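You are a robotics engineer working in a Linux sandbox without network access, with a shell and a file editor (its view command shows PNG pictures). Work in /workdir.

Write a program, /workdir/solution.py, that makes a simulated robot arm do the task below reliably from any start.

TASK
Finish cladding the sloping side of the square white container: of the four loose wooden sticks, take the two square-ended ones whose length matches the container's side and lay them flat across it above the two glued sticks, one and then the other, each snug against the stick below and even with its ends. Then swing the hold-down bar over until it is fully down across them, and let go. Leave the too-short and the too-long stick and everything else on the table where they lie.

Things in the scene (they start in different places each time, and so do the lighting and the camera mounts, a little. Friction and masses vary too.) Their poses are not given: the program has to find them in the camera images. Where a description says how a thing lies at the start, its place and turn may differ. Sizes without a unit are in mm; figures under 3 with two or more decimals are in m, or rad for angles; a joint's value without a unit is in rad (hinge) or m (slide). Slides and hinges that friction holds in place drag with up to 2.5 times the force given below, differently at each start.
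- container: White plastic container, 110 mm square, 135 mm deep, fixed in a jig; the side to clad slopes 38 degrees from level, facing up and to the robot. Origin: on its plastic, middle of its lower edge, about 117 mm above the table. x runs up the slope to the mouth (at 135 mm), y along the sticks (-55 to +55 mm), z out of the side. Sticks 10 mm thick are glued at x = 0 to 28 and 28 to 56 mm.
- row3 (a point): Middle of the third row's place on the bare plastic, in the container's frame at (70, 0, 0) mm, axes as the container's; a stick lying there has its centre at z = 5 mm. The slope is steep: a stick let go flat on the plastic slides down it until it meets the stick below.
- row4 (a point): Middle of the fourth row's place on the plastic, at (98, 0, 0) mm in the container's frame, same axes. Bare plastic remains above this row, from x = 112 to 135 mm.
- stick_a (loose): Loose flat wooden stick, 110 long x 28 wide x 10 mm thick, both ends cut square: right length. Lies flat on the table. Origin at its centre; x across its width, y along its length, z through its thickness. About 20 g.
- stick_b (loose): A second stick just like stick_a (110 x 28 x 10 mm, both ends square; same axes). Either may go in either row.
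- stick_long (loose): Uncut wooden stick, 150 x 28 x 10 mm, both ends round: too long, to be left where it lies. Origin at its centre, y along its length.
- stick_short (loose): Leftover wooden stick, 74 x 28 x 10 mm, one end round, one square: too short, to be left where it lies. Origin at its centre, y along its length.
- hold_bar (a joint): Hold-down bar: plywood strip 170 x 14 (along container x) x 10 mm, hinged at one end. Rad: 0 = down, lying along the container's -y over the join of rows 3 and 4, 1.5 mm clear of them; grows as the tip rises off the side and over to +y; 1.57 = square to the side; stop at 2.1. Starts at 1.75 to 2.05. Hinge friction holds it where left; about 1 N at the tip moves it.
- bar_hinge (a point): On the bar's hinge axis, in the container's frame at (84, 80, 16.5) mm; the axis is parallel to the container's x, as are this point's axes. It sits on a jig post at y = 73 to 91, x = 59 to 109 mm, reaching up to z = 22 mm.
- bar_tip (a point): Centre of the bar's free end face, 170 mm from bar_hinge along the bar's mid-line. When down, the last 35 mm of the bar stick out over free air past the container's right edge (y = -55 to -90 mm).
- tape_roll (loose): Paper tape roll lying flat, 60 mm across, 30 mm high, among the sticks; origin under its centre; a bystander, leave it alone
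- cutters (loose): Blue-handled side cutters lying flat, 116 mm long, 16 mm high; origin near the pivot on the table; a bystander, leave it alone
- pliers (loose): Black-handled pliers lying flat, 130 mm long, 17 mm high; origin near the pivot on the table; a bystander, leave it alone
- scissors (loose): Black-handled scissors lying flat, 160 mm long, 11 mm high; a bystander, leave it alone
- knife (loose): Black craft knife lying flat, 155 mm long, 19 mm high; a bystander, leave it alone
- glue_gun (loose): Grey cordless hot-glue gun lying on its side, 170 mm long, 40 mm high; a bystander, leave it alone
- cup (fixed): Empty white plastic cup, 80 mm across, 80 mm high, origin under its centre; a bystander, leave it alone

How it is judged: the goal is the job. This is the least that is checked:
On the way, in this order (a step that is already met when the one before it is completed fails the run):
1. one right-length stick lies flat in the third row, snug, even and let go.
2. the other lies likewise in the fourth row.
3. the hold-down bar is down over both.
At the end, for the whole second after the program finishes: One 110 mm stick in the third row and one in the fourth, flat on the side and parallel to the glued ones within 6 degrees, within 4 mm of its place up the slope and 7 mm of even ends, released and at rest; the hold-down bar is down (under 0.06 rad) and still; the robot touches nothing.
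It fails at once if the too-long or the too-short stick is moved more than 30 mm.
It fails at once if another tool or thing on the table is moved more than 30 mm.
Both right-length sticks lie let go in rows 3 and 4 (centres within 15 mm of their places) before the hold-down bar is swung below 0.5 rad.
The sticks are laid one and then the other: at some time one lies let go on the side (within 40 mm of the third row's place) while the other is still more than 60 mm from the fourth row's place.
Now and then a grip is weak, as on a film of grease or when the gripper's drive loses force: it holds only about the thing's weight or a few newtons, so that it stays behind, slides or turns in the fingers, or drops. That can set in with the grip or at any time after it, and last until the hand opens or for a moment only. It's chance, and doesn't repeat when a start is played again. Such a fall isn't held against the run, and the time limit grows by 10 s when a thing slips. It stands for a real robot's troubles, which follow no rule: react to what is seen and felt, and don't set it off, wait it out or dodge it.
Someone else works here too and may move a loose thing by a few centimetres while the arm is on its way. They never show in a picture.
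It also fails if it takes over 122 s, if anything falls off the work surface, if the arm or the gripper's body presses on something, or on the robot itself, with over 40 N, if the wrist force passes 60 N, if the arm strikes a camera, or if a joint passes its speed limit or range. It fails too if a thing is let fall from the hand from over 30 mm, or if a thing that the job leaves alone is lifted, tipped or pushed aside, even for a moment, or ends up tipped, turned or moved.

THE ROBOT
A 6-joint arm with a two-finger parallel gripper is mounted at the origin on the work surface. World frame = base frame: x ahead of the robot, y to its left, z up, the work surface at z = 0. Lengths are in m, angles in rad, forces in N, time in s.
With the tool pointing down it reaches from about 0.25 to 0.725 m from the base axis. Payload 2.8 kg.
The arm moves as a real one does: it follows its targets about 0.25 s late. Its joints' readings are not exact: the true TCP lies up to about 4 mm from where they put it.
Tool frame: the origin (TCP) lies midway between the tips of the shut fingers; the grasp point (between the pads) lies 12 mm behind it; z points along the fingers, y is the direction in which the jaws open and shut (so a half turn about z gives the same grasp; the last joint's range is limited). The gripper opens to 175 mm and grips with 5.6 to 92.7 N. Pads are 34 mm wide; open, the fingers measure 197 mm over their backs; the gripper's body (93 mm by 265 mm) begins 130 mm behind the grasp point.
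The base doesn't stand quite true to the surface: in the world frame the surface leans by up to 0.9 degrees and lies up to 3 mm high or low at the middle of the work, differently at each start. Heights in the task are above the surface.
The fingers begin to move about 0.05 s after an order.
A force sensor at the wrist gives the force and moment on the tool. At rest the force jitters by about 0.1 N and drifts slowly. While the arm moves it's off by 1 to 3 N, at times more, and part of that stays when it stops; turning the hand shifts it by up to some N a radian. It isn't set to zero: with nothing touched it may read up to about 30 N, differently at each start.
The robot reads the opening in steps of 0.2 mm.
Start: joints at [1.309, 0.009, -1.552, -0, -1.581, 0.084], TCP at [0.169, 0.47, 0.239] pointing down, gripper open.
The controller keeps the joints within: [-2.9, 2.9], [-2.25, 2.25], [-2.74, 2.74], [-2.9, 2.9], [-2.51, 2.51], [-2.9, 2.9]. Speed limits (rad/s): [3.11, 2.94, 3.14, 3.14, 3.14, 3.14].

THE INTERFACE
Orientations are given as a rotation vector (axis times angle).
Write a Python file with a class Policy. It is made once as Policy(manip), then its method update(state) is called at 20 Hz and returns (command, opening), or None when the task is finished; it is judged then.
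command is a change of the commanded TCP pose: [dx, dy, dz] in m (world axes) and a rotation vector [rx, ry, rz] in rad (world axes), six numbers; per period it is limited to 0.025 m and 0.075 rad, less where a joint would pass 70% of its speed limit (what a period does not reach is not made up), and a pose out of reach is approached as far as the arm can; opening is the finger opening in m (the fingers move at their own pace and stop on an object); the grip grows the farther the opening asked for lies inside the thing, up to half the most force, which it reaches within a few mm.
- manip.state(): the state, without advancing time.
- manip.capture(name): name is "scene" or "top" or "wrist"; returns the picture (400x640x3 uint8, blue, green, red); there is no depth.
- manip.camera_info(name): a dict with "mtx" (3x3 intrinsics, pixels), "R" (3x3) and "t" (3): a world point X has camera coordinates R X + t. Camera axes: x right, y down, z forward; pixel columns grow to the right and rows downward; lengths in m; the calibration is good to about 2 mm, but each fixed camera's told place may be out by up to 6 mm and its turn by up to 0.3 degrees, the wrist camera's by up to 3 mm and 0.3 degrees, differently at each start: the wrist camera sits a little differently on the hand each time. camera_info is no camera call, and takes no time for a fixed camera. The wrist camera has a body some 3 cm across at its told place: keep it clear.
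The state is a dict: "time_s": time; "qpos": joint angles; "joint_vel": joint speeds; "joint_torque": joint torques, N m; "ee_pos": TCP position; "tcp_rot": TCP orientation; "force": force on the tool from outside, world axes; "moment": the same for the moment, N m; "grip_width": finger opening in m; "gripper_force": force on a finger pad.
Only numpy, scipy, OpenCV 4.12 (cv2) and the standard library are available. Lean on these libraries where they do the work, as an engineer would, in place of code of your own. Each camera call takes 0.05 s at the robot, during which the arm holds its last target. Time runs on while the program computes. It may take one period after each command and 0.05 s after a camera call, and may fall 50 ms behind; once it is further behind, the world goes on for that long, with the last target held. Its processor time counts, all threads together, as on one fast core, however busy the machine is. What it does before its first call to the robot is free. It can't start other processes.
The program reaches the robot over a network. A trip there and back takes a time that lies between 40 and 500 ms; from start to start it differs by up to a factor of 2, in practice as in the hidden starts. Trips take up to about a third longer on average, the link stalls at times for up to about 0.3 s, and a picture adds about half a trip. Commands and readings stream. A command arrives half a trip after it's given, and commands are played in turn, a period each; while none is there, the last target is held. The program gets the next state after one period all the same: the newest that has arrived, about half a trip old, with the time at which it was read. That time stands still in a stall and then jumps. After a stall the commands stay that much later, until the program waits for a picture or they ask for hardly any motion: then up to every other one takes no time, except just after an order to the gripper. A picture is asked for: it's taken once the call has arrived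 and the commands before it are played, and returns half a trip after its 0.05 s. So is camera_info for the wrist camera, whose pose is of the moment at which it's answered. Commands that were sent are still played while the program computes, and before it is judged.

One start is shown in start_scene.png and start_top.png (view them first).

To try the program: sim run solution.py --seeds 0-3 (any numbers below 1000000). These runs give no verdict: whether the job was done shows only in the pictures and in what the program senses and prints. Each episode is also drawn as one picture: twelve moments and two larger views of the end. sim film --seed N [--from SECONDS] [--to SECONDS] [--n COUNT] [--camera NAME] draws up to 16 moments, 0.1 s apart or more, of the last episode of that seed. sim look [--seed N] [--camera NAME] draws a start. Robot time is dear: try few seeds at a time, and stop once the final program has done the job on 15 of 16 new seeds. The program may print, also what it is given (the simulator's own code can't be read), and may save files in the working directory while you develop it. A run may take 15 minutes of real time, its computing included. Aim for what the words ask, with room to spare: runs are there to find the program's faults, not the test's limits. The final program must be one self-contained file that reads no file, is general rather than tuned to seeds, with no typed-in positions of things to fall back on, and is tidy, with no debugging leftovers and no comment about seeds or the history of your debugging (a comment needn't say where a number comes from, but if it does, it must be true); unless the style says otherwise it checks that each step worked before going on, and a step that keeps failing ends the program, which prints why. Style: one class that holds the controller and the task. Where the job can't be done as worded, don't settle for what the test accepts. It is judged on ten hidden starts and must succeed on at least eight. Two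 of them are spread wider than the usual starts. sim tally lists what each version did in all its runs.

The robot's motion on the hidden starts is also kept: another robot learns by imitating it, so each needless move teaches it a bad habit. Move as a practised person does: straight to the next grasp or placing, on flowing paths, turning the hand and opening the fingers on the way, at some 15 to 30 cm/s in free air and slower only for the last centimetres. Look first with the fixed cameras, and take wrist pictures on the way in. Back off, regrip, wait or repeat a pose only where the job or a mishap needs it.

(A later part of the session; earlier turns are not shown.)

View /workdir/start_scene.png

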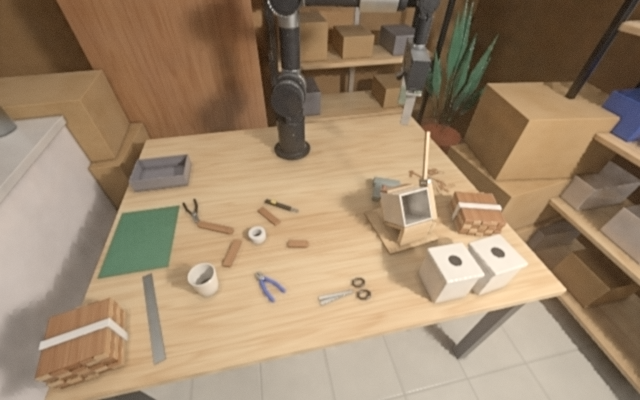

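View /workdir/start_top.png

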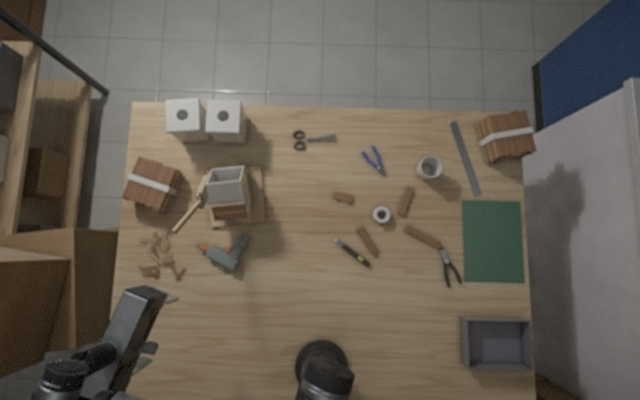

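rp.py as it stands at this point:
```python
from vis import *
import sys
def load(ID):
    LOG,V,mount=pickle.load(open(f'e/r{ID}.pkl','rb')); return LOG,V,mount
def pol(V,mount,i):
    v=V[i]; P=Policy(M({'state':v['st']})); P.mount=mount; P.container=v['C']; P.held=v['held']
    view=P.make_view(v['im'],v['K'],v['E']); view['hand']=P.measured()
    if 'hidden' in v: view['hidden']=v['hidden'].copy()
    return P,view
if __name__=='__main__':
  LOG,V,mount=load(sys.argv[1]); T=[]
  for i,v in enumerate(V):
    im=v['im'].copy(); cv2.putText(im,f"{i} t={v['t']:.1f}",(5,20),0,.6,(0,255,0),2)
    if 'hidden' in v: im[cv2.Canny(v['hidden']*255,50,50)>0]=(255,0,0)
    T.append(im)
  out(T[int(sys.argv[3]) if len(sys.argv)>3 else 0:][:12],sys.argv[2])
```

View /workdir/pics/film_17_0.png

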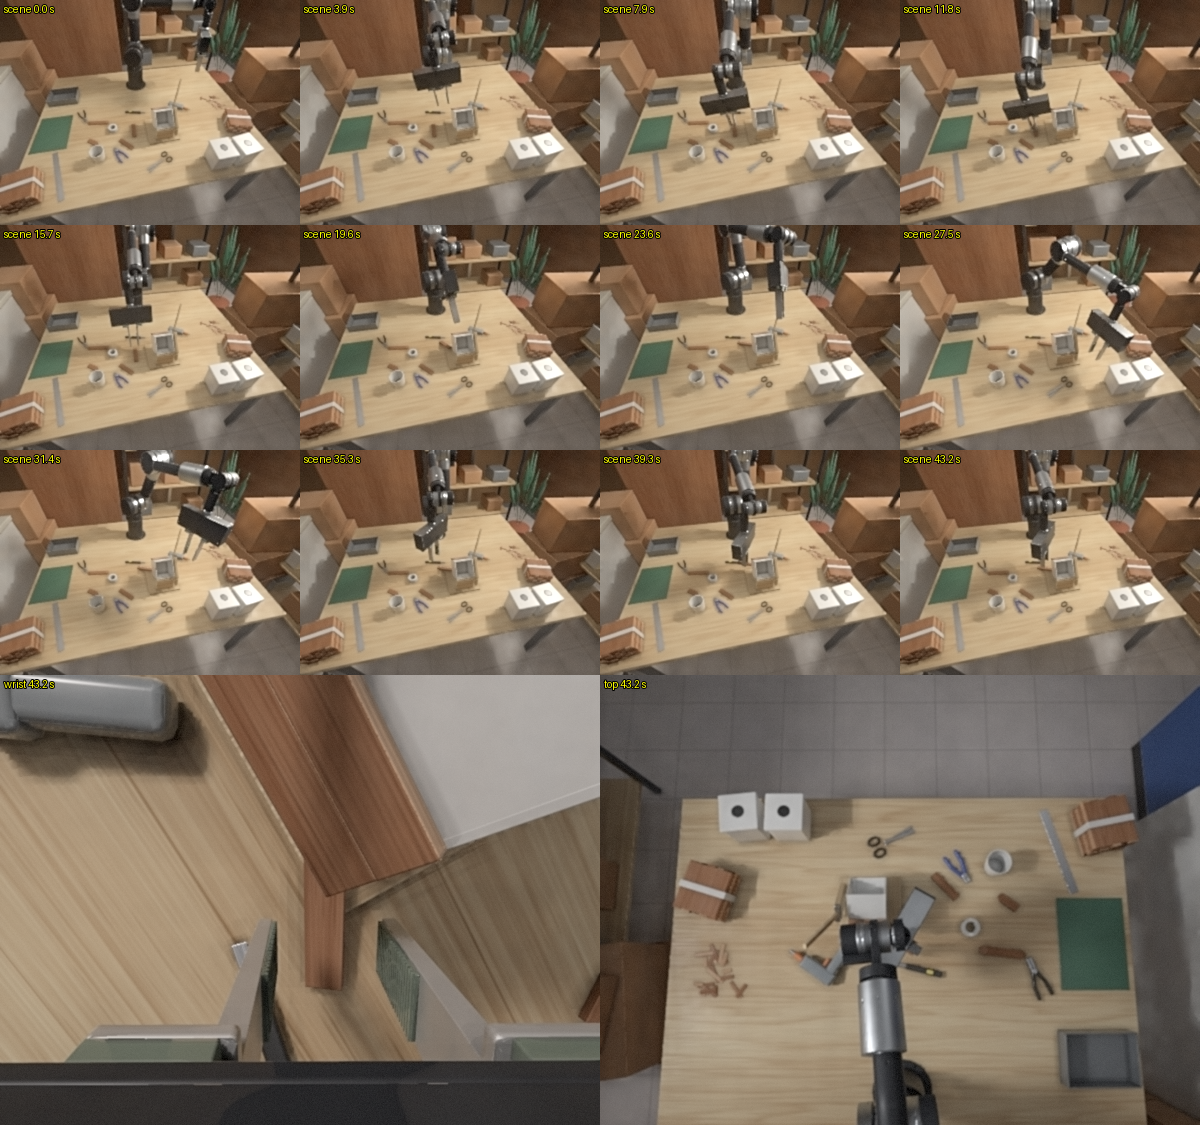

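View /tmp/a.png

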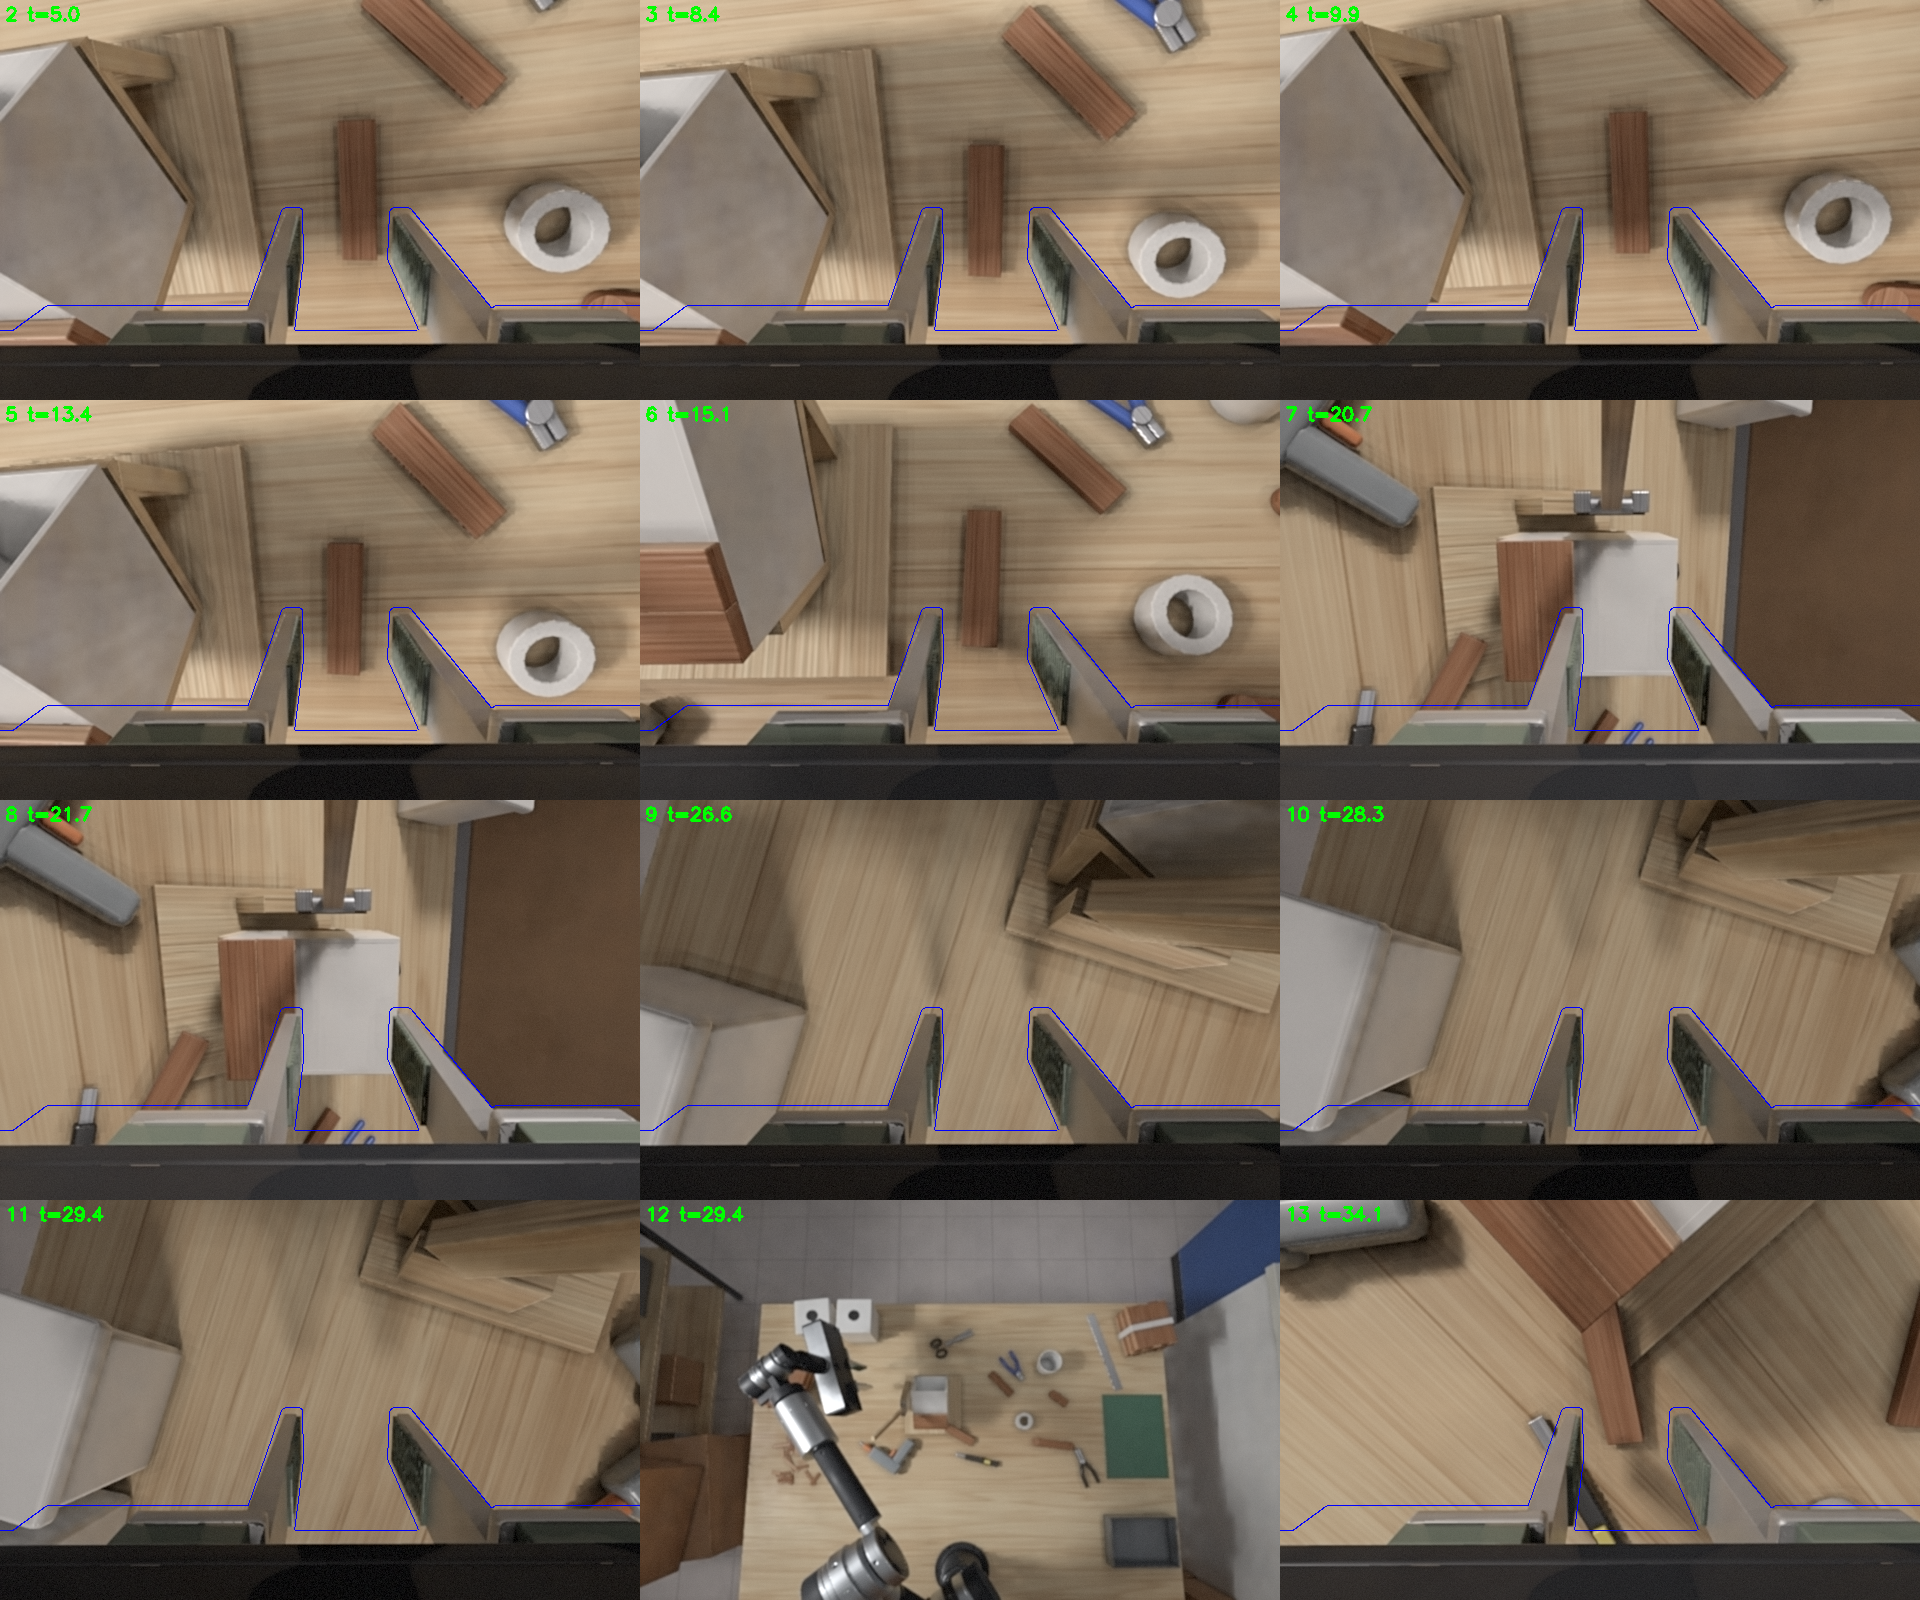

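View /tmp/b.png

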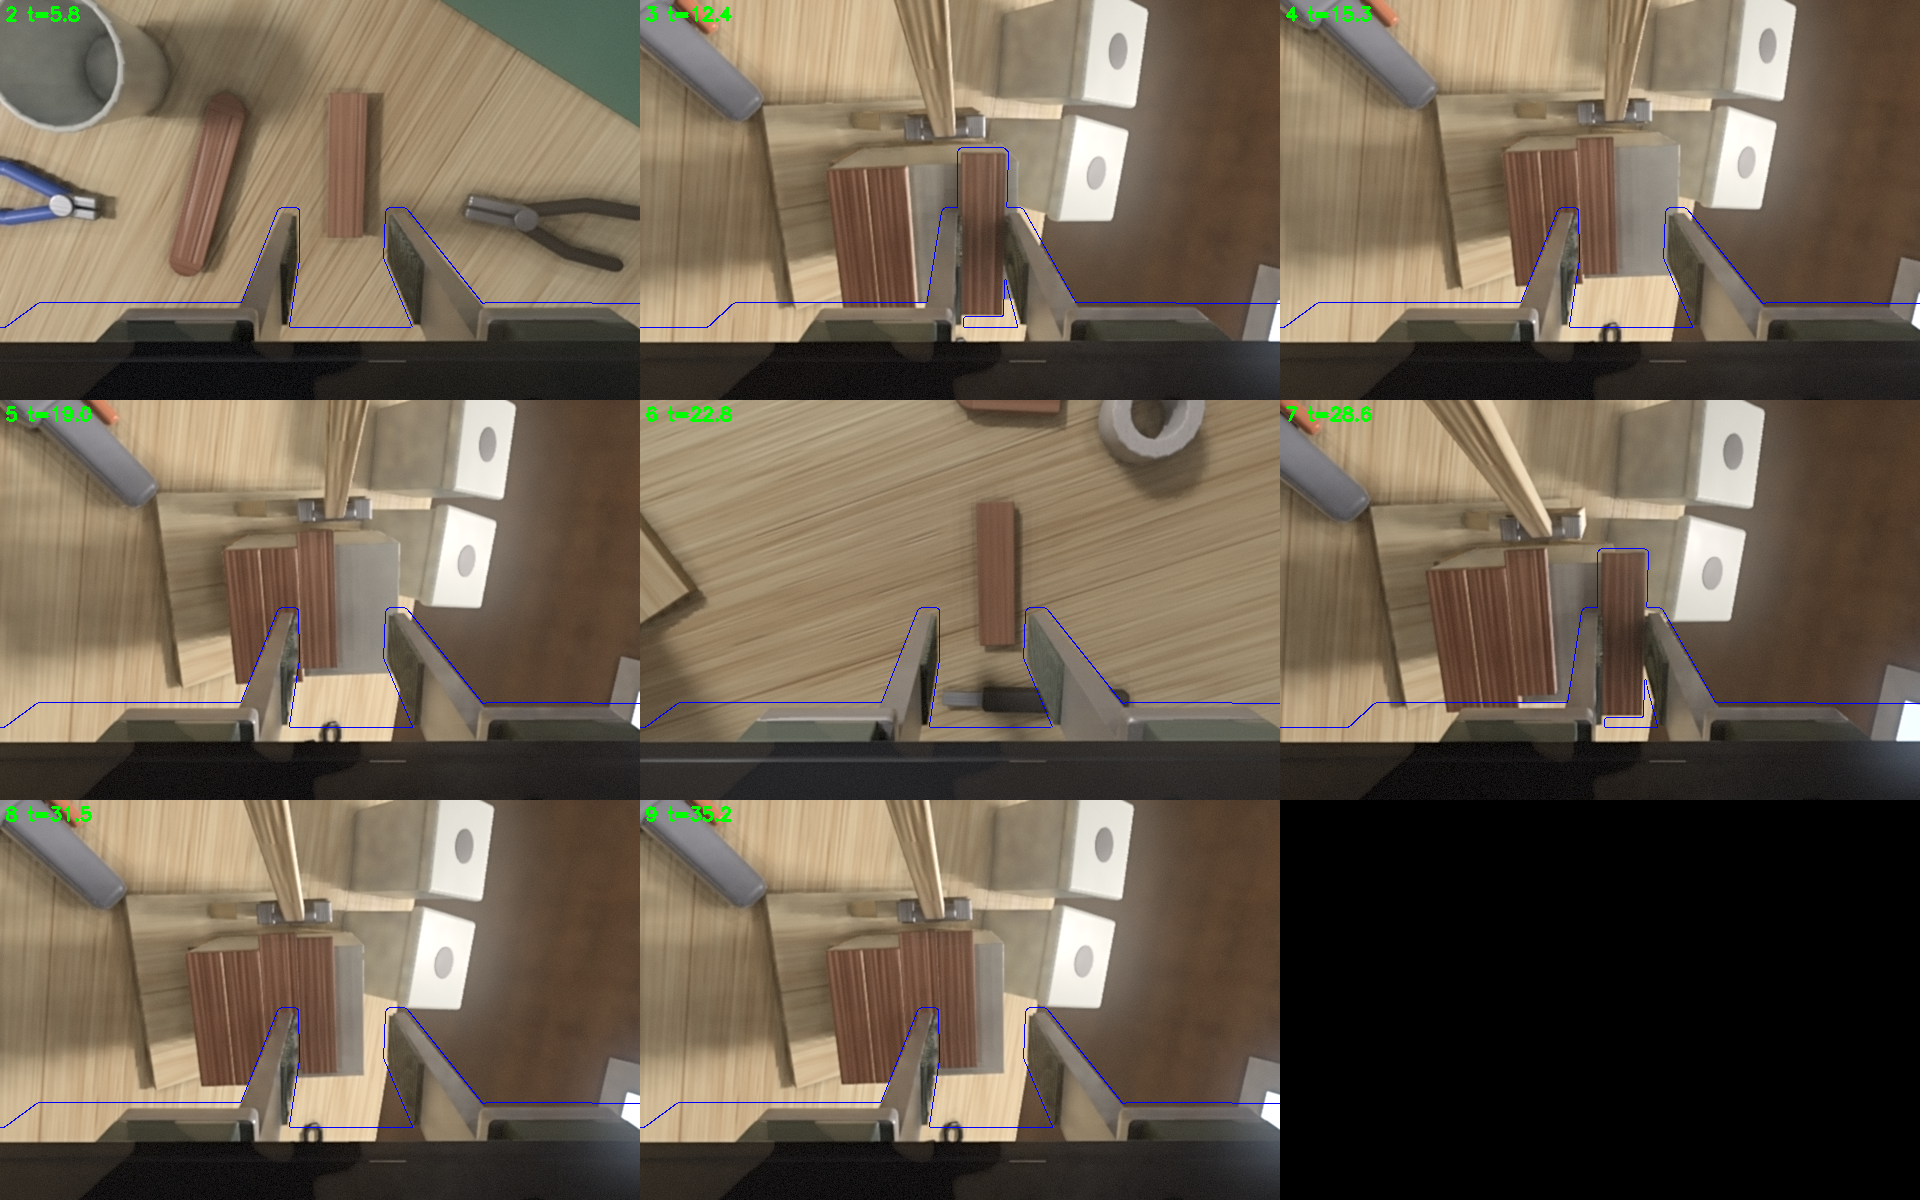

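```bash
cd /workdir; cat > t4.py <<'E'
from rp import *
LOG,V,mount=load(41626)
for i,(st,p,o) in enumerate(LOG):
    t=st['time_s']
    if 6.3<t<7.2 or 16.2<t<19.5 and i%2==0 or 37<t<38.5 and i%2==0: print('%.2f'%t,st['ee_pos']*1e3,st['force']-LOG[0][0]['force'],o,round(st['grip_width']*1e3,1),round(st['gripper_force'],1))
log,pics=pickle.load(open('e/x0.pkl','rb')); T=[]
for n,im,c,st in [(p[0],p[1],p[2],p[3]) for p in pics if p[0]!='wrist']+[('scene',*pickle.load(open('d/p0.pkl','rb'))['scene'],pickle.load(open('d/p0.pkl','rb'))['state'])]:
    P=Policy(M({'state':st,n:(im,c)})); v=P.fixed_view(n); H=P.measured(); Z=5; I=cv2.resize(im,None,fx=Z,fy=Z,interpolation=cv2.INTER_CUBIC)
    q=(P.project(v,P.apply(H,P.corners([0,0,-.212],[.0465,.1325,.07])))+.5)*Z
    for a in range(8):
        for b in (1,2,4):
            if not a&b: cv2.line(I,tuple(np.int32(q[a])),tuple(np.int32(q[a|b])),(0,255,0))
    T.append(cv2.getRectSubPix(I,(700,700),tuple(q.mean(0))))
out(T[1:])
LOG,V,mount=load(3102)
for i in(3,4,6,7):
    P,v=pol(V,mount,i); 
    if P.held is not None: P.measure_held(v)
    hook(P); print(show(P.measure_container(v,(14,6,3,2))))
for i in(2,5):
    P,v=pol(V,mount,i); hook(P); g=P.measured()@P.frame([.025,0,.052]); print(show(P.measure_table_stick(v,g)))
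out(TILES,'/tmp/b.png')
E
python3 t4.py
```

View /tmp/a.png

View /tmp/b.png

```text
6.32 [535.9 -86.3  16.2] [ 0.3 -0.7  0.1] 0.042 42.1 0.0
6.37 [535.7 -86.2  14.3] [ 0.4 -0.6 -0.2] 0.018 42.1 0.0
6.42 [535.4 -86.2  12.6] [ 0.2 -0.5 -0.4] 0.018 42.1 0.0
6.47 [535.3 -86.2  11.5] [ 0.3 -0.3  0.1] 0.018 42.1 0.0
6.53 [535.2 -86.2  10.8] [ 0.3 -0.6 -0.1] 0.018 42.1 0.0
6.58 [535.2 -86.2  10.3] [ 0.4 -0.5 -0. ] 0.018 42.1 0.0
6.62 [535.2 -86.2  10. ] [ 0.5 -0.3  0. ] 0.018 42.1 0.0
6.67 [535.2 -86.2   9.7] [ 0.6 -0.5  0. ] 0.018 42.1 0.0
6.72 [535.1 -86.2   9.5] [ 0.7 -0.5  0.2] 0.018 34.9 0.0
6.78 [535.1 -86.2   9.4] [ 0.5 -0.4  0.1] 0.018 25.2 0.0
6.83 [535.1 -86.2   9.2] [ 0.5 -0.5  0.6] 0.018 20.6 0.8
6.87 [535.1 -86.2   9.3] [ 0.3 -1.8  4.1] 0.018 19.1 5.3
6.88 [535.1 -86.3   9.3] [ 0.1 -2.1  4.9] 0.018 18.9 6.4
6.92 [535.1 -86.3   9.3] [ 0.  -2.4  6. ] 0.018 18.4 8.0
6.99 [535.1 -86.4   9.3] [ 0.3 -2.6  6.5] 0.018 18.2 8.1
7.08 [535.1 -86.4   9.3] [ 0.2 -2.1  6.4] 0.018 18.2 8.8
7.11 [535.1 -86.4   9.3] [ 0.1 -2.   6.4] 0.018 18.2 8.8
7.17 [535.1 -86.4   9.3] [ 0.2 -2.1  6.5] 0.018 18.2 8.8
16.27 [505.1 -71.   22.4] [ 0.6 -0.7 -0.1] 0.042 42.1 0.0
16.40 [505.1 -71.1  17.6] [ 0.2 -0.7  0.3] 0.042 42.1 0.0
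16.52 [505.1 -71.1  14.7] [ 0.5 -0.3  0.3] 0.018 42.1 0.0
16.62 [505.1 -71.   13.5] [ 0.6 -0.4  0.2] 0.018 42.1 0.0
16.68 [505.1 -71.   13.2] [ 0.5 -0.4  0.5] 0.018 42.1 0.0
16.82 [505.1 -71.   12.7] [ 0.6 -0.6  0.4] 0.018 31.7 0.0
16.92 [505.2 -71.   12.6] [-0.3 -0.4  2.6] 0.018 25.8 46.4
17.02 [505.3 -71.   12.6] [-0.7 -0.3  3.8] 0.018 25.8 46.4
17.12 [505.3 -71.   12.6] [-1.4 -0.3  5.4] 0.018 25.8 46.4
17.23 [505.3 -71.   12.6] [-1.4 -0.5  5.8] 0.018 25.8 46.4
17.32 [505.3 -71.   12.6] [ 1.6 -0.4  0.8] 0.018 25.8 46.3
17.43 [502.3 -70.7  14. ] [-0.4 -0.4 -2.1] 0.018 25.8 46.3
17.52 [502.1 -70.6  23. ] [ 0.3  0.1 -2. ] 0.018 25.8 46.3
17.62 [503.9 -70.   41.4] [ 0.8  0.  -1.4] 0.018 25.8 46.3
17.69 [504.6 -69.1  55.4] [-0.1 -0.5 -0.8] 0.018 25.8 46.3
17.82 [506.7 -66.   87.3] [ 1.2 -0.6  0.6] 0.018 25.8 46.3
17.93 [508.1 -62.2 110.2] [0.7 0.2 1.2] 0.018 25.8 46.3
18.02 [508.8 -57.5 127.5] [-0.3 -0.1  0.3] 0.018 25.8 46.3
18.12 [509.4 -51.3 144.2] [ 0.2 -0.4  0.3] 0.018 25.8 46.3
18.20 [509.9 -46.6 154. ] [ 0.1 -1.2 -0.2] 0.018 25.8 46.3
18.32 [511.  -38.5 168.3] [ 0.7 -0.   1. ] 0.018 25.8 46.3
18.38 [511.5 -35.2 173.6] [0.8 0.2 1.1] 0.018 25.8 46.3
18.52 [512.9 -25.7 187.6] [-0.2 -0.2 -0. ] 0.018 25.8 46.3
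18.62 [514.  -19.5 196.8] [-2.3 -9.6  2.5] 0.018 25.8 46.9
18.70 [515.4 -16.1 203.7] [ 1.2 -5.4  1.7] 0.018 25.6 46.8
18.80 [516. -10. 210.] [ 0.5 -2.6  0.8] 0.018 25.4 46.6
18.92 [517.2  -2.  218.8] [ 1.1 -2.2  0.1] 0.018 25.4 46.4
19.02 [518.5   6.1 227.5] [ 0.4 -2.4 -0.9] 0.018 25.2 46.3
19.12 [520.   16.9 237.6] [-0.5 -3.2 -0.4] 0.018 25.2 46.2
19.23 [521.7  29.1 247.9] [-0.7  0.1  1. ] 0.018 20.8 0.0
19.29 [522.7  37.4 254.2] [-0.6 -0.1  0.6] 0.018 18.7 0.0
19.42 [524.3  51.6 261.5] [-0.4  0.4  0.3] 0.018 18.0 0.0
37.12 [444.5  -5.9  45.3] [ 0.1  0.3 -0.4] 0.042 42.1 0.0
37.21 [447.9  -1.8  36.7] [ 0.4  0.  -0.4] 0.042 42.1 0.0
37.33 [451.    1.1  28.2] [0.8 0.3 0.2] 0.042 42.1 0.0
37.41 [451.1   1.9  22.8] [ 0.5  0.3 -0.1] 0.042 42.1 0.0
37.52 [450.9   2.5  17.3] [ 0.  -0.1 -0.3] 0.042 42.1 0.0
37.62 [450.9   2.8  14.3] [-0.1 -0.1 -0.2] 0.018 42.1 0.0
37.72 [451.    2.8  13.7] [-5.7  0.1 26. ] 0.018 41.9 12.9
37.83 [451.    2.8  13.6] [-7.7 -0.4 26.7] 0.018 41.9 13.3
37.90 [451.    2.8  13.6] [-8.9 -0.2 31.1] 0.018 41.9 15.3
38.02 [455.3   1.3  13.6] [ 11.5 -10.6  14.2] 0.018 28.6 45.0
38.12 [455.4   1.2  13.6] [  4.5 -10.   22.5] 0.018 28.2 50.5
38.22 [455.4   1.2  13.6] [ 4.5 -9.9 22.3] 0.018 28.2 50.5
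38.29 [455.4   1.2  13.6] [ 4.6 -9.7 22.4] 0.018 28.2 50.5
38.42 [455.4   1.2  13.6] [ 4.5 -9.7 22.5] 0.018 28.2 50.5
38.48 [455.4   1.2  13.6] [ 4.6 -9.9 22.4] 0.018 28.2 50.5
The stick has shifted in the fingers.
   fit [1.0, 0.44, 0.94, 0.31] [0.08, 0.17, 0.0, -0.02]
[475.3 239.8 117.7] [-11.6 -38.    0.2]
   fit [1.0, 0.38, 0.94, 0.56] [0.04, 0.06, -0.02, -0.02]
[474.3 239.  119.6] [-11.7 -38.    0.3]
The stick has shifted in the fingers.
   fit [1.0, 1.0, 1.0, 0.0] [-0.04, -0.06, -0.05, nan]
[475.2 239.4 117.6] [-11.8 -38.    0.3]
   fit [1.0, 0.88, 0.88, 1.0] [0.22, 0.05, -0.07, -0.08]
[475.1 238.9 118.8] [-11.8 -38.    0.4]
   fit [1.0, 1.0, 1.0, 0.69] [-0.23, -0.23, 0.29, 0.52]
[ 535.  -337.    -3.3] [ 66.5  -0.1 180. ]
   fit [0.94, 1.0, 0.94, 1.0] [-0.15, -0.04, 0.33, 0.14]
[ 654.2 -328.3   -0.1] [ 33.8  -0.  180. ]
```

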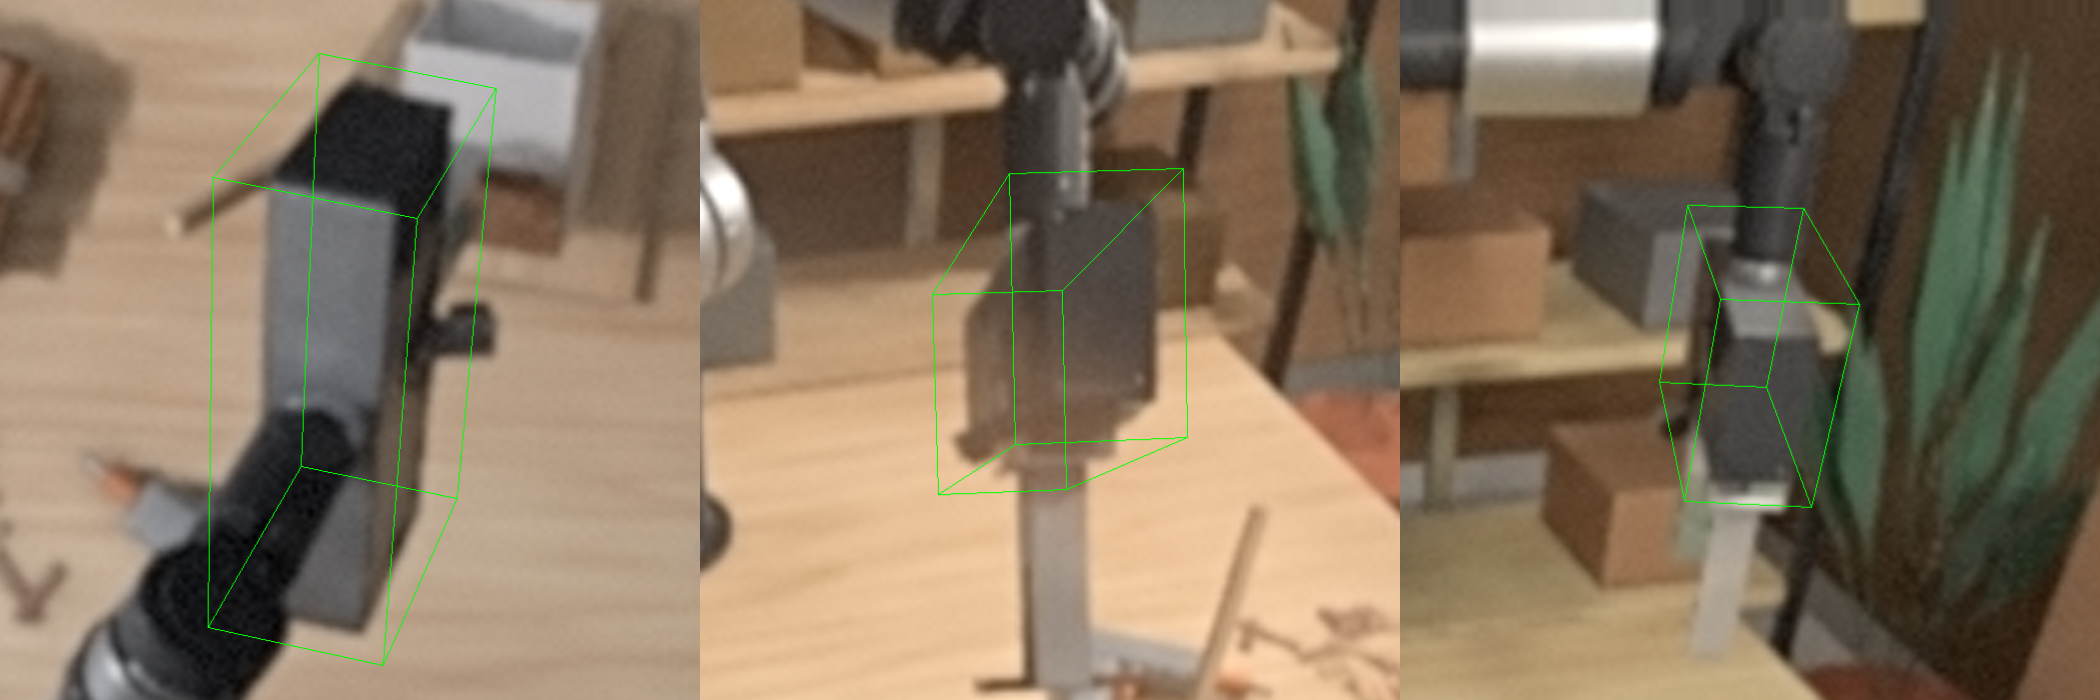

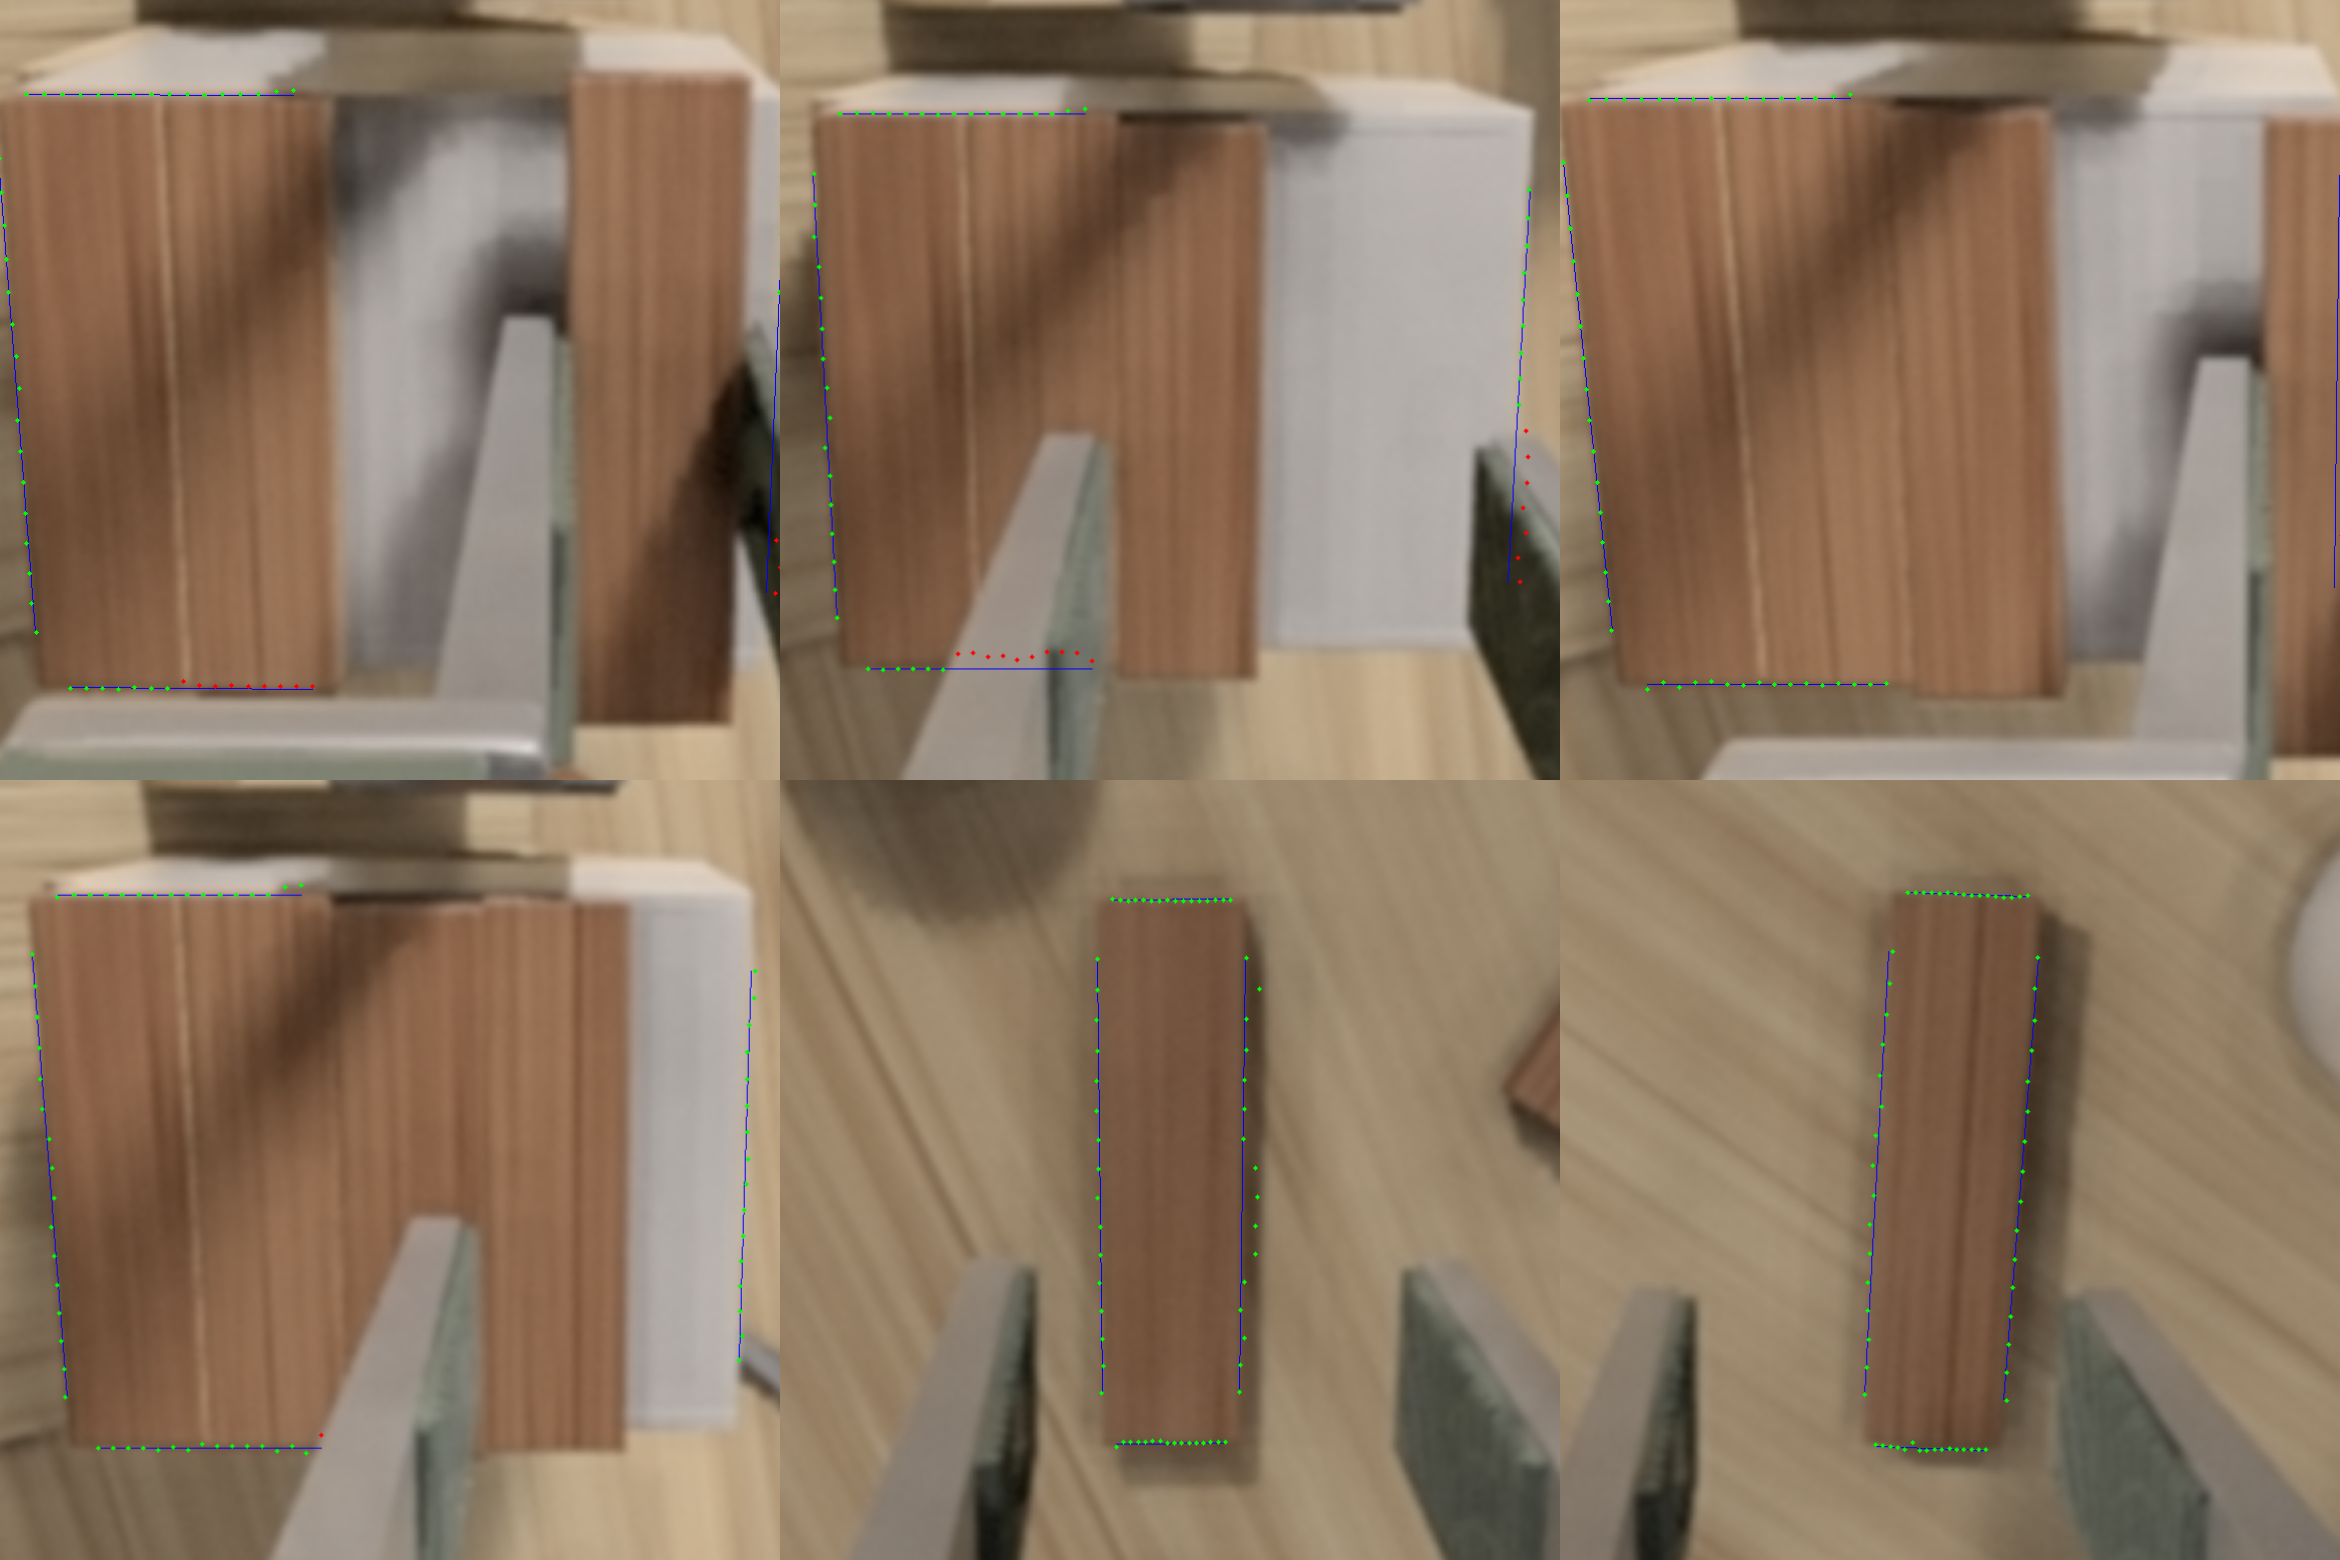

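```bash
cd /workdir; cat > t5.py <<'E'
from rp import *
LOG,V,mount=load(41626)
P,v=pol(V,mount,7); C,seen=P.fit(v,P.container,P.clad_edges()[:3],[8e-3,8e-3,4e-3,.008,.008,.05],(24,10,4,2)); C,seen=P.fit(v,C,P.clad_edges(),[8e-3,8e-3,4e-3,.008,.008,.05],(4,2)); print(show(C),seen)
J=C@P.frame(turn=[0,SLOPE,0])@P.frame([0,0,-.117])
def ray(i,uv):
    P,v=pol(V,mount,i); A=v['projection']@J; return np.array([uv[0]*A[2]-A[0],uv[1]*A[2]-A[1]])
def at(i,uv,z):
    r=ray(i,uv); return np.linalg.solve(r[:,:2],-r[:,3]-r[:,2]*z)*1e3
for z in(.006,.012):
    print(z,at(2,(224,27),z),at(6,(892-640,675-400),z),at(6,(892-640,426-400),z),at(7,(1434-1280,487-400),z),at(9,(1007-640,928-800),z),at(9,(1270-640,1005-800),z))
T=[]
for i in (2,6,7,9,14,15):
    P,v=pol(V,mount,i); im=cv2.resize(V[i]['im'],None,fx=1.2,fy=1.2)
    for z in(0,.012):
        q=P.project(v,P.apply(J,[[-.012,-.105,z],[.18,-.105,z],[.18,.1,z],[-.012,.1,z]])); cv2.polylines(im,[np.int32(q*1.2)],True,(0,255*(z>0),255*(z==0)))
    T.append(im)
out(T)
E
python3 t5.py
```

View /tmp/a.png

```text
[474.   93.5 119.9] [  1.1 -38.   -0.9] [np.float64(1.0), np.float64(0.4375), np.float64(1.0), np.float64(0.5)]
0.006 [190.  -93.3] [-18.4 -96.9] [188.2 -92.3] [-12.2 100.4] [194.7 103.3] [-16.8  98.4]
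0.012 [188.6 -95.6] [-18.2 -98. ] [184.1 -93.5] [-13.9 100. ] [195.1 104.3] [-12.1  99.5]
```

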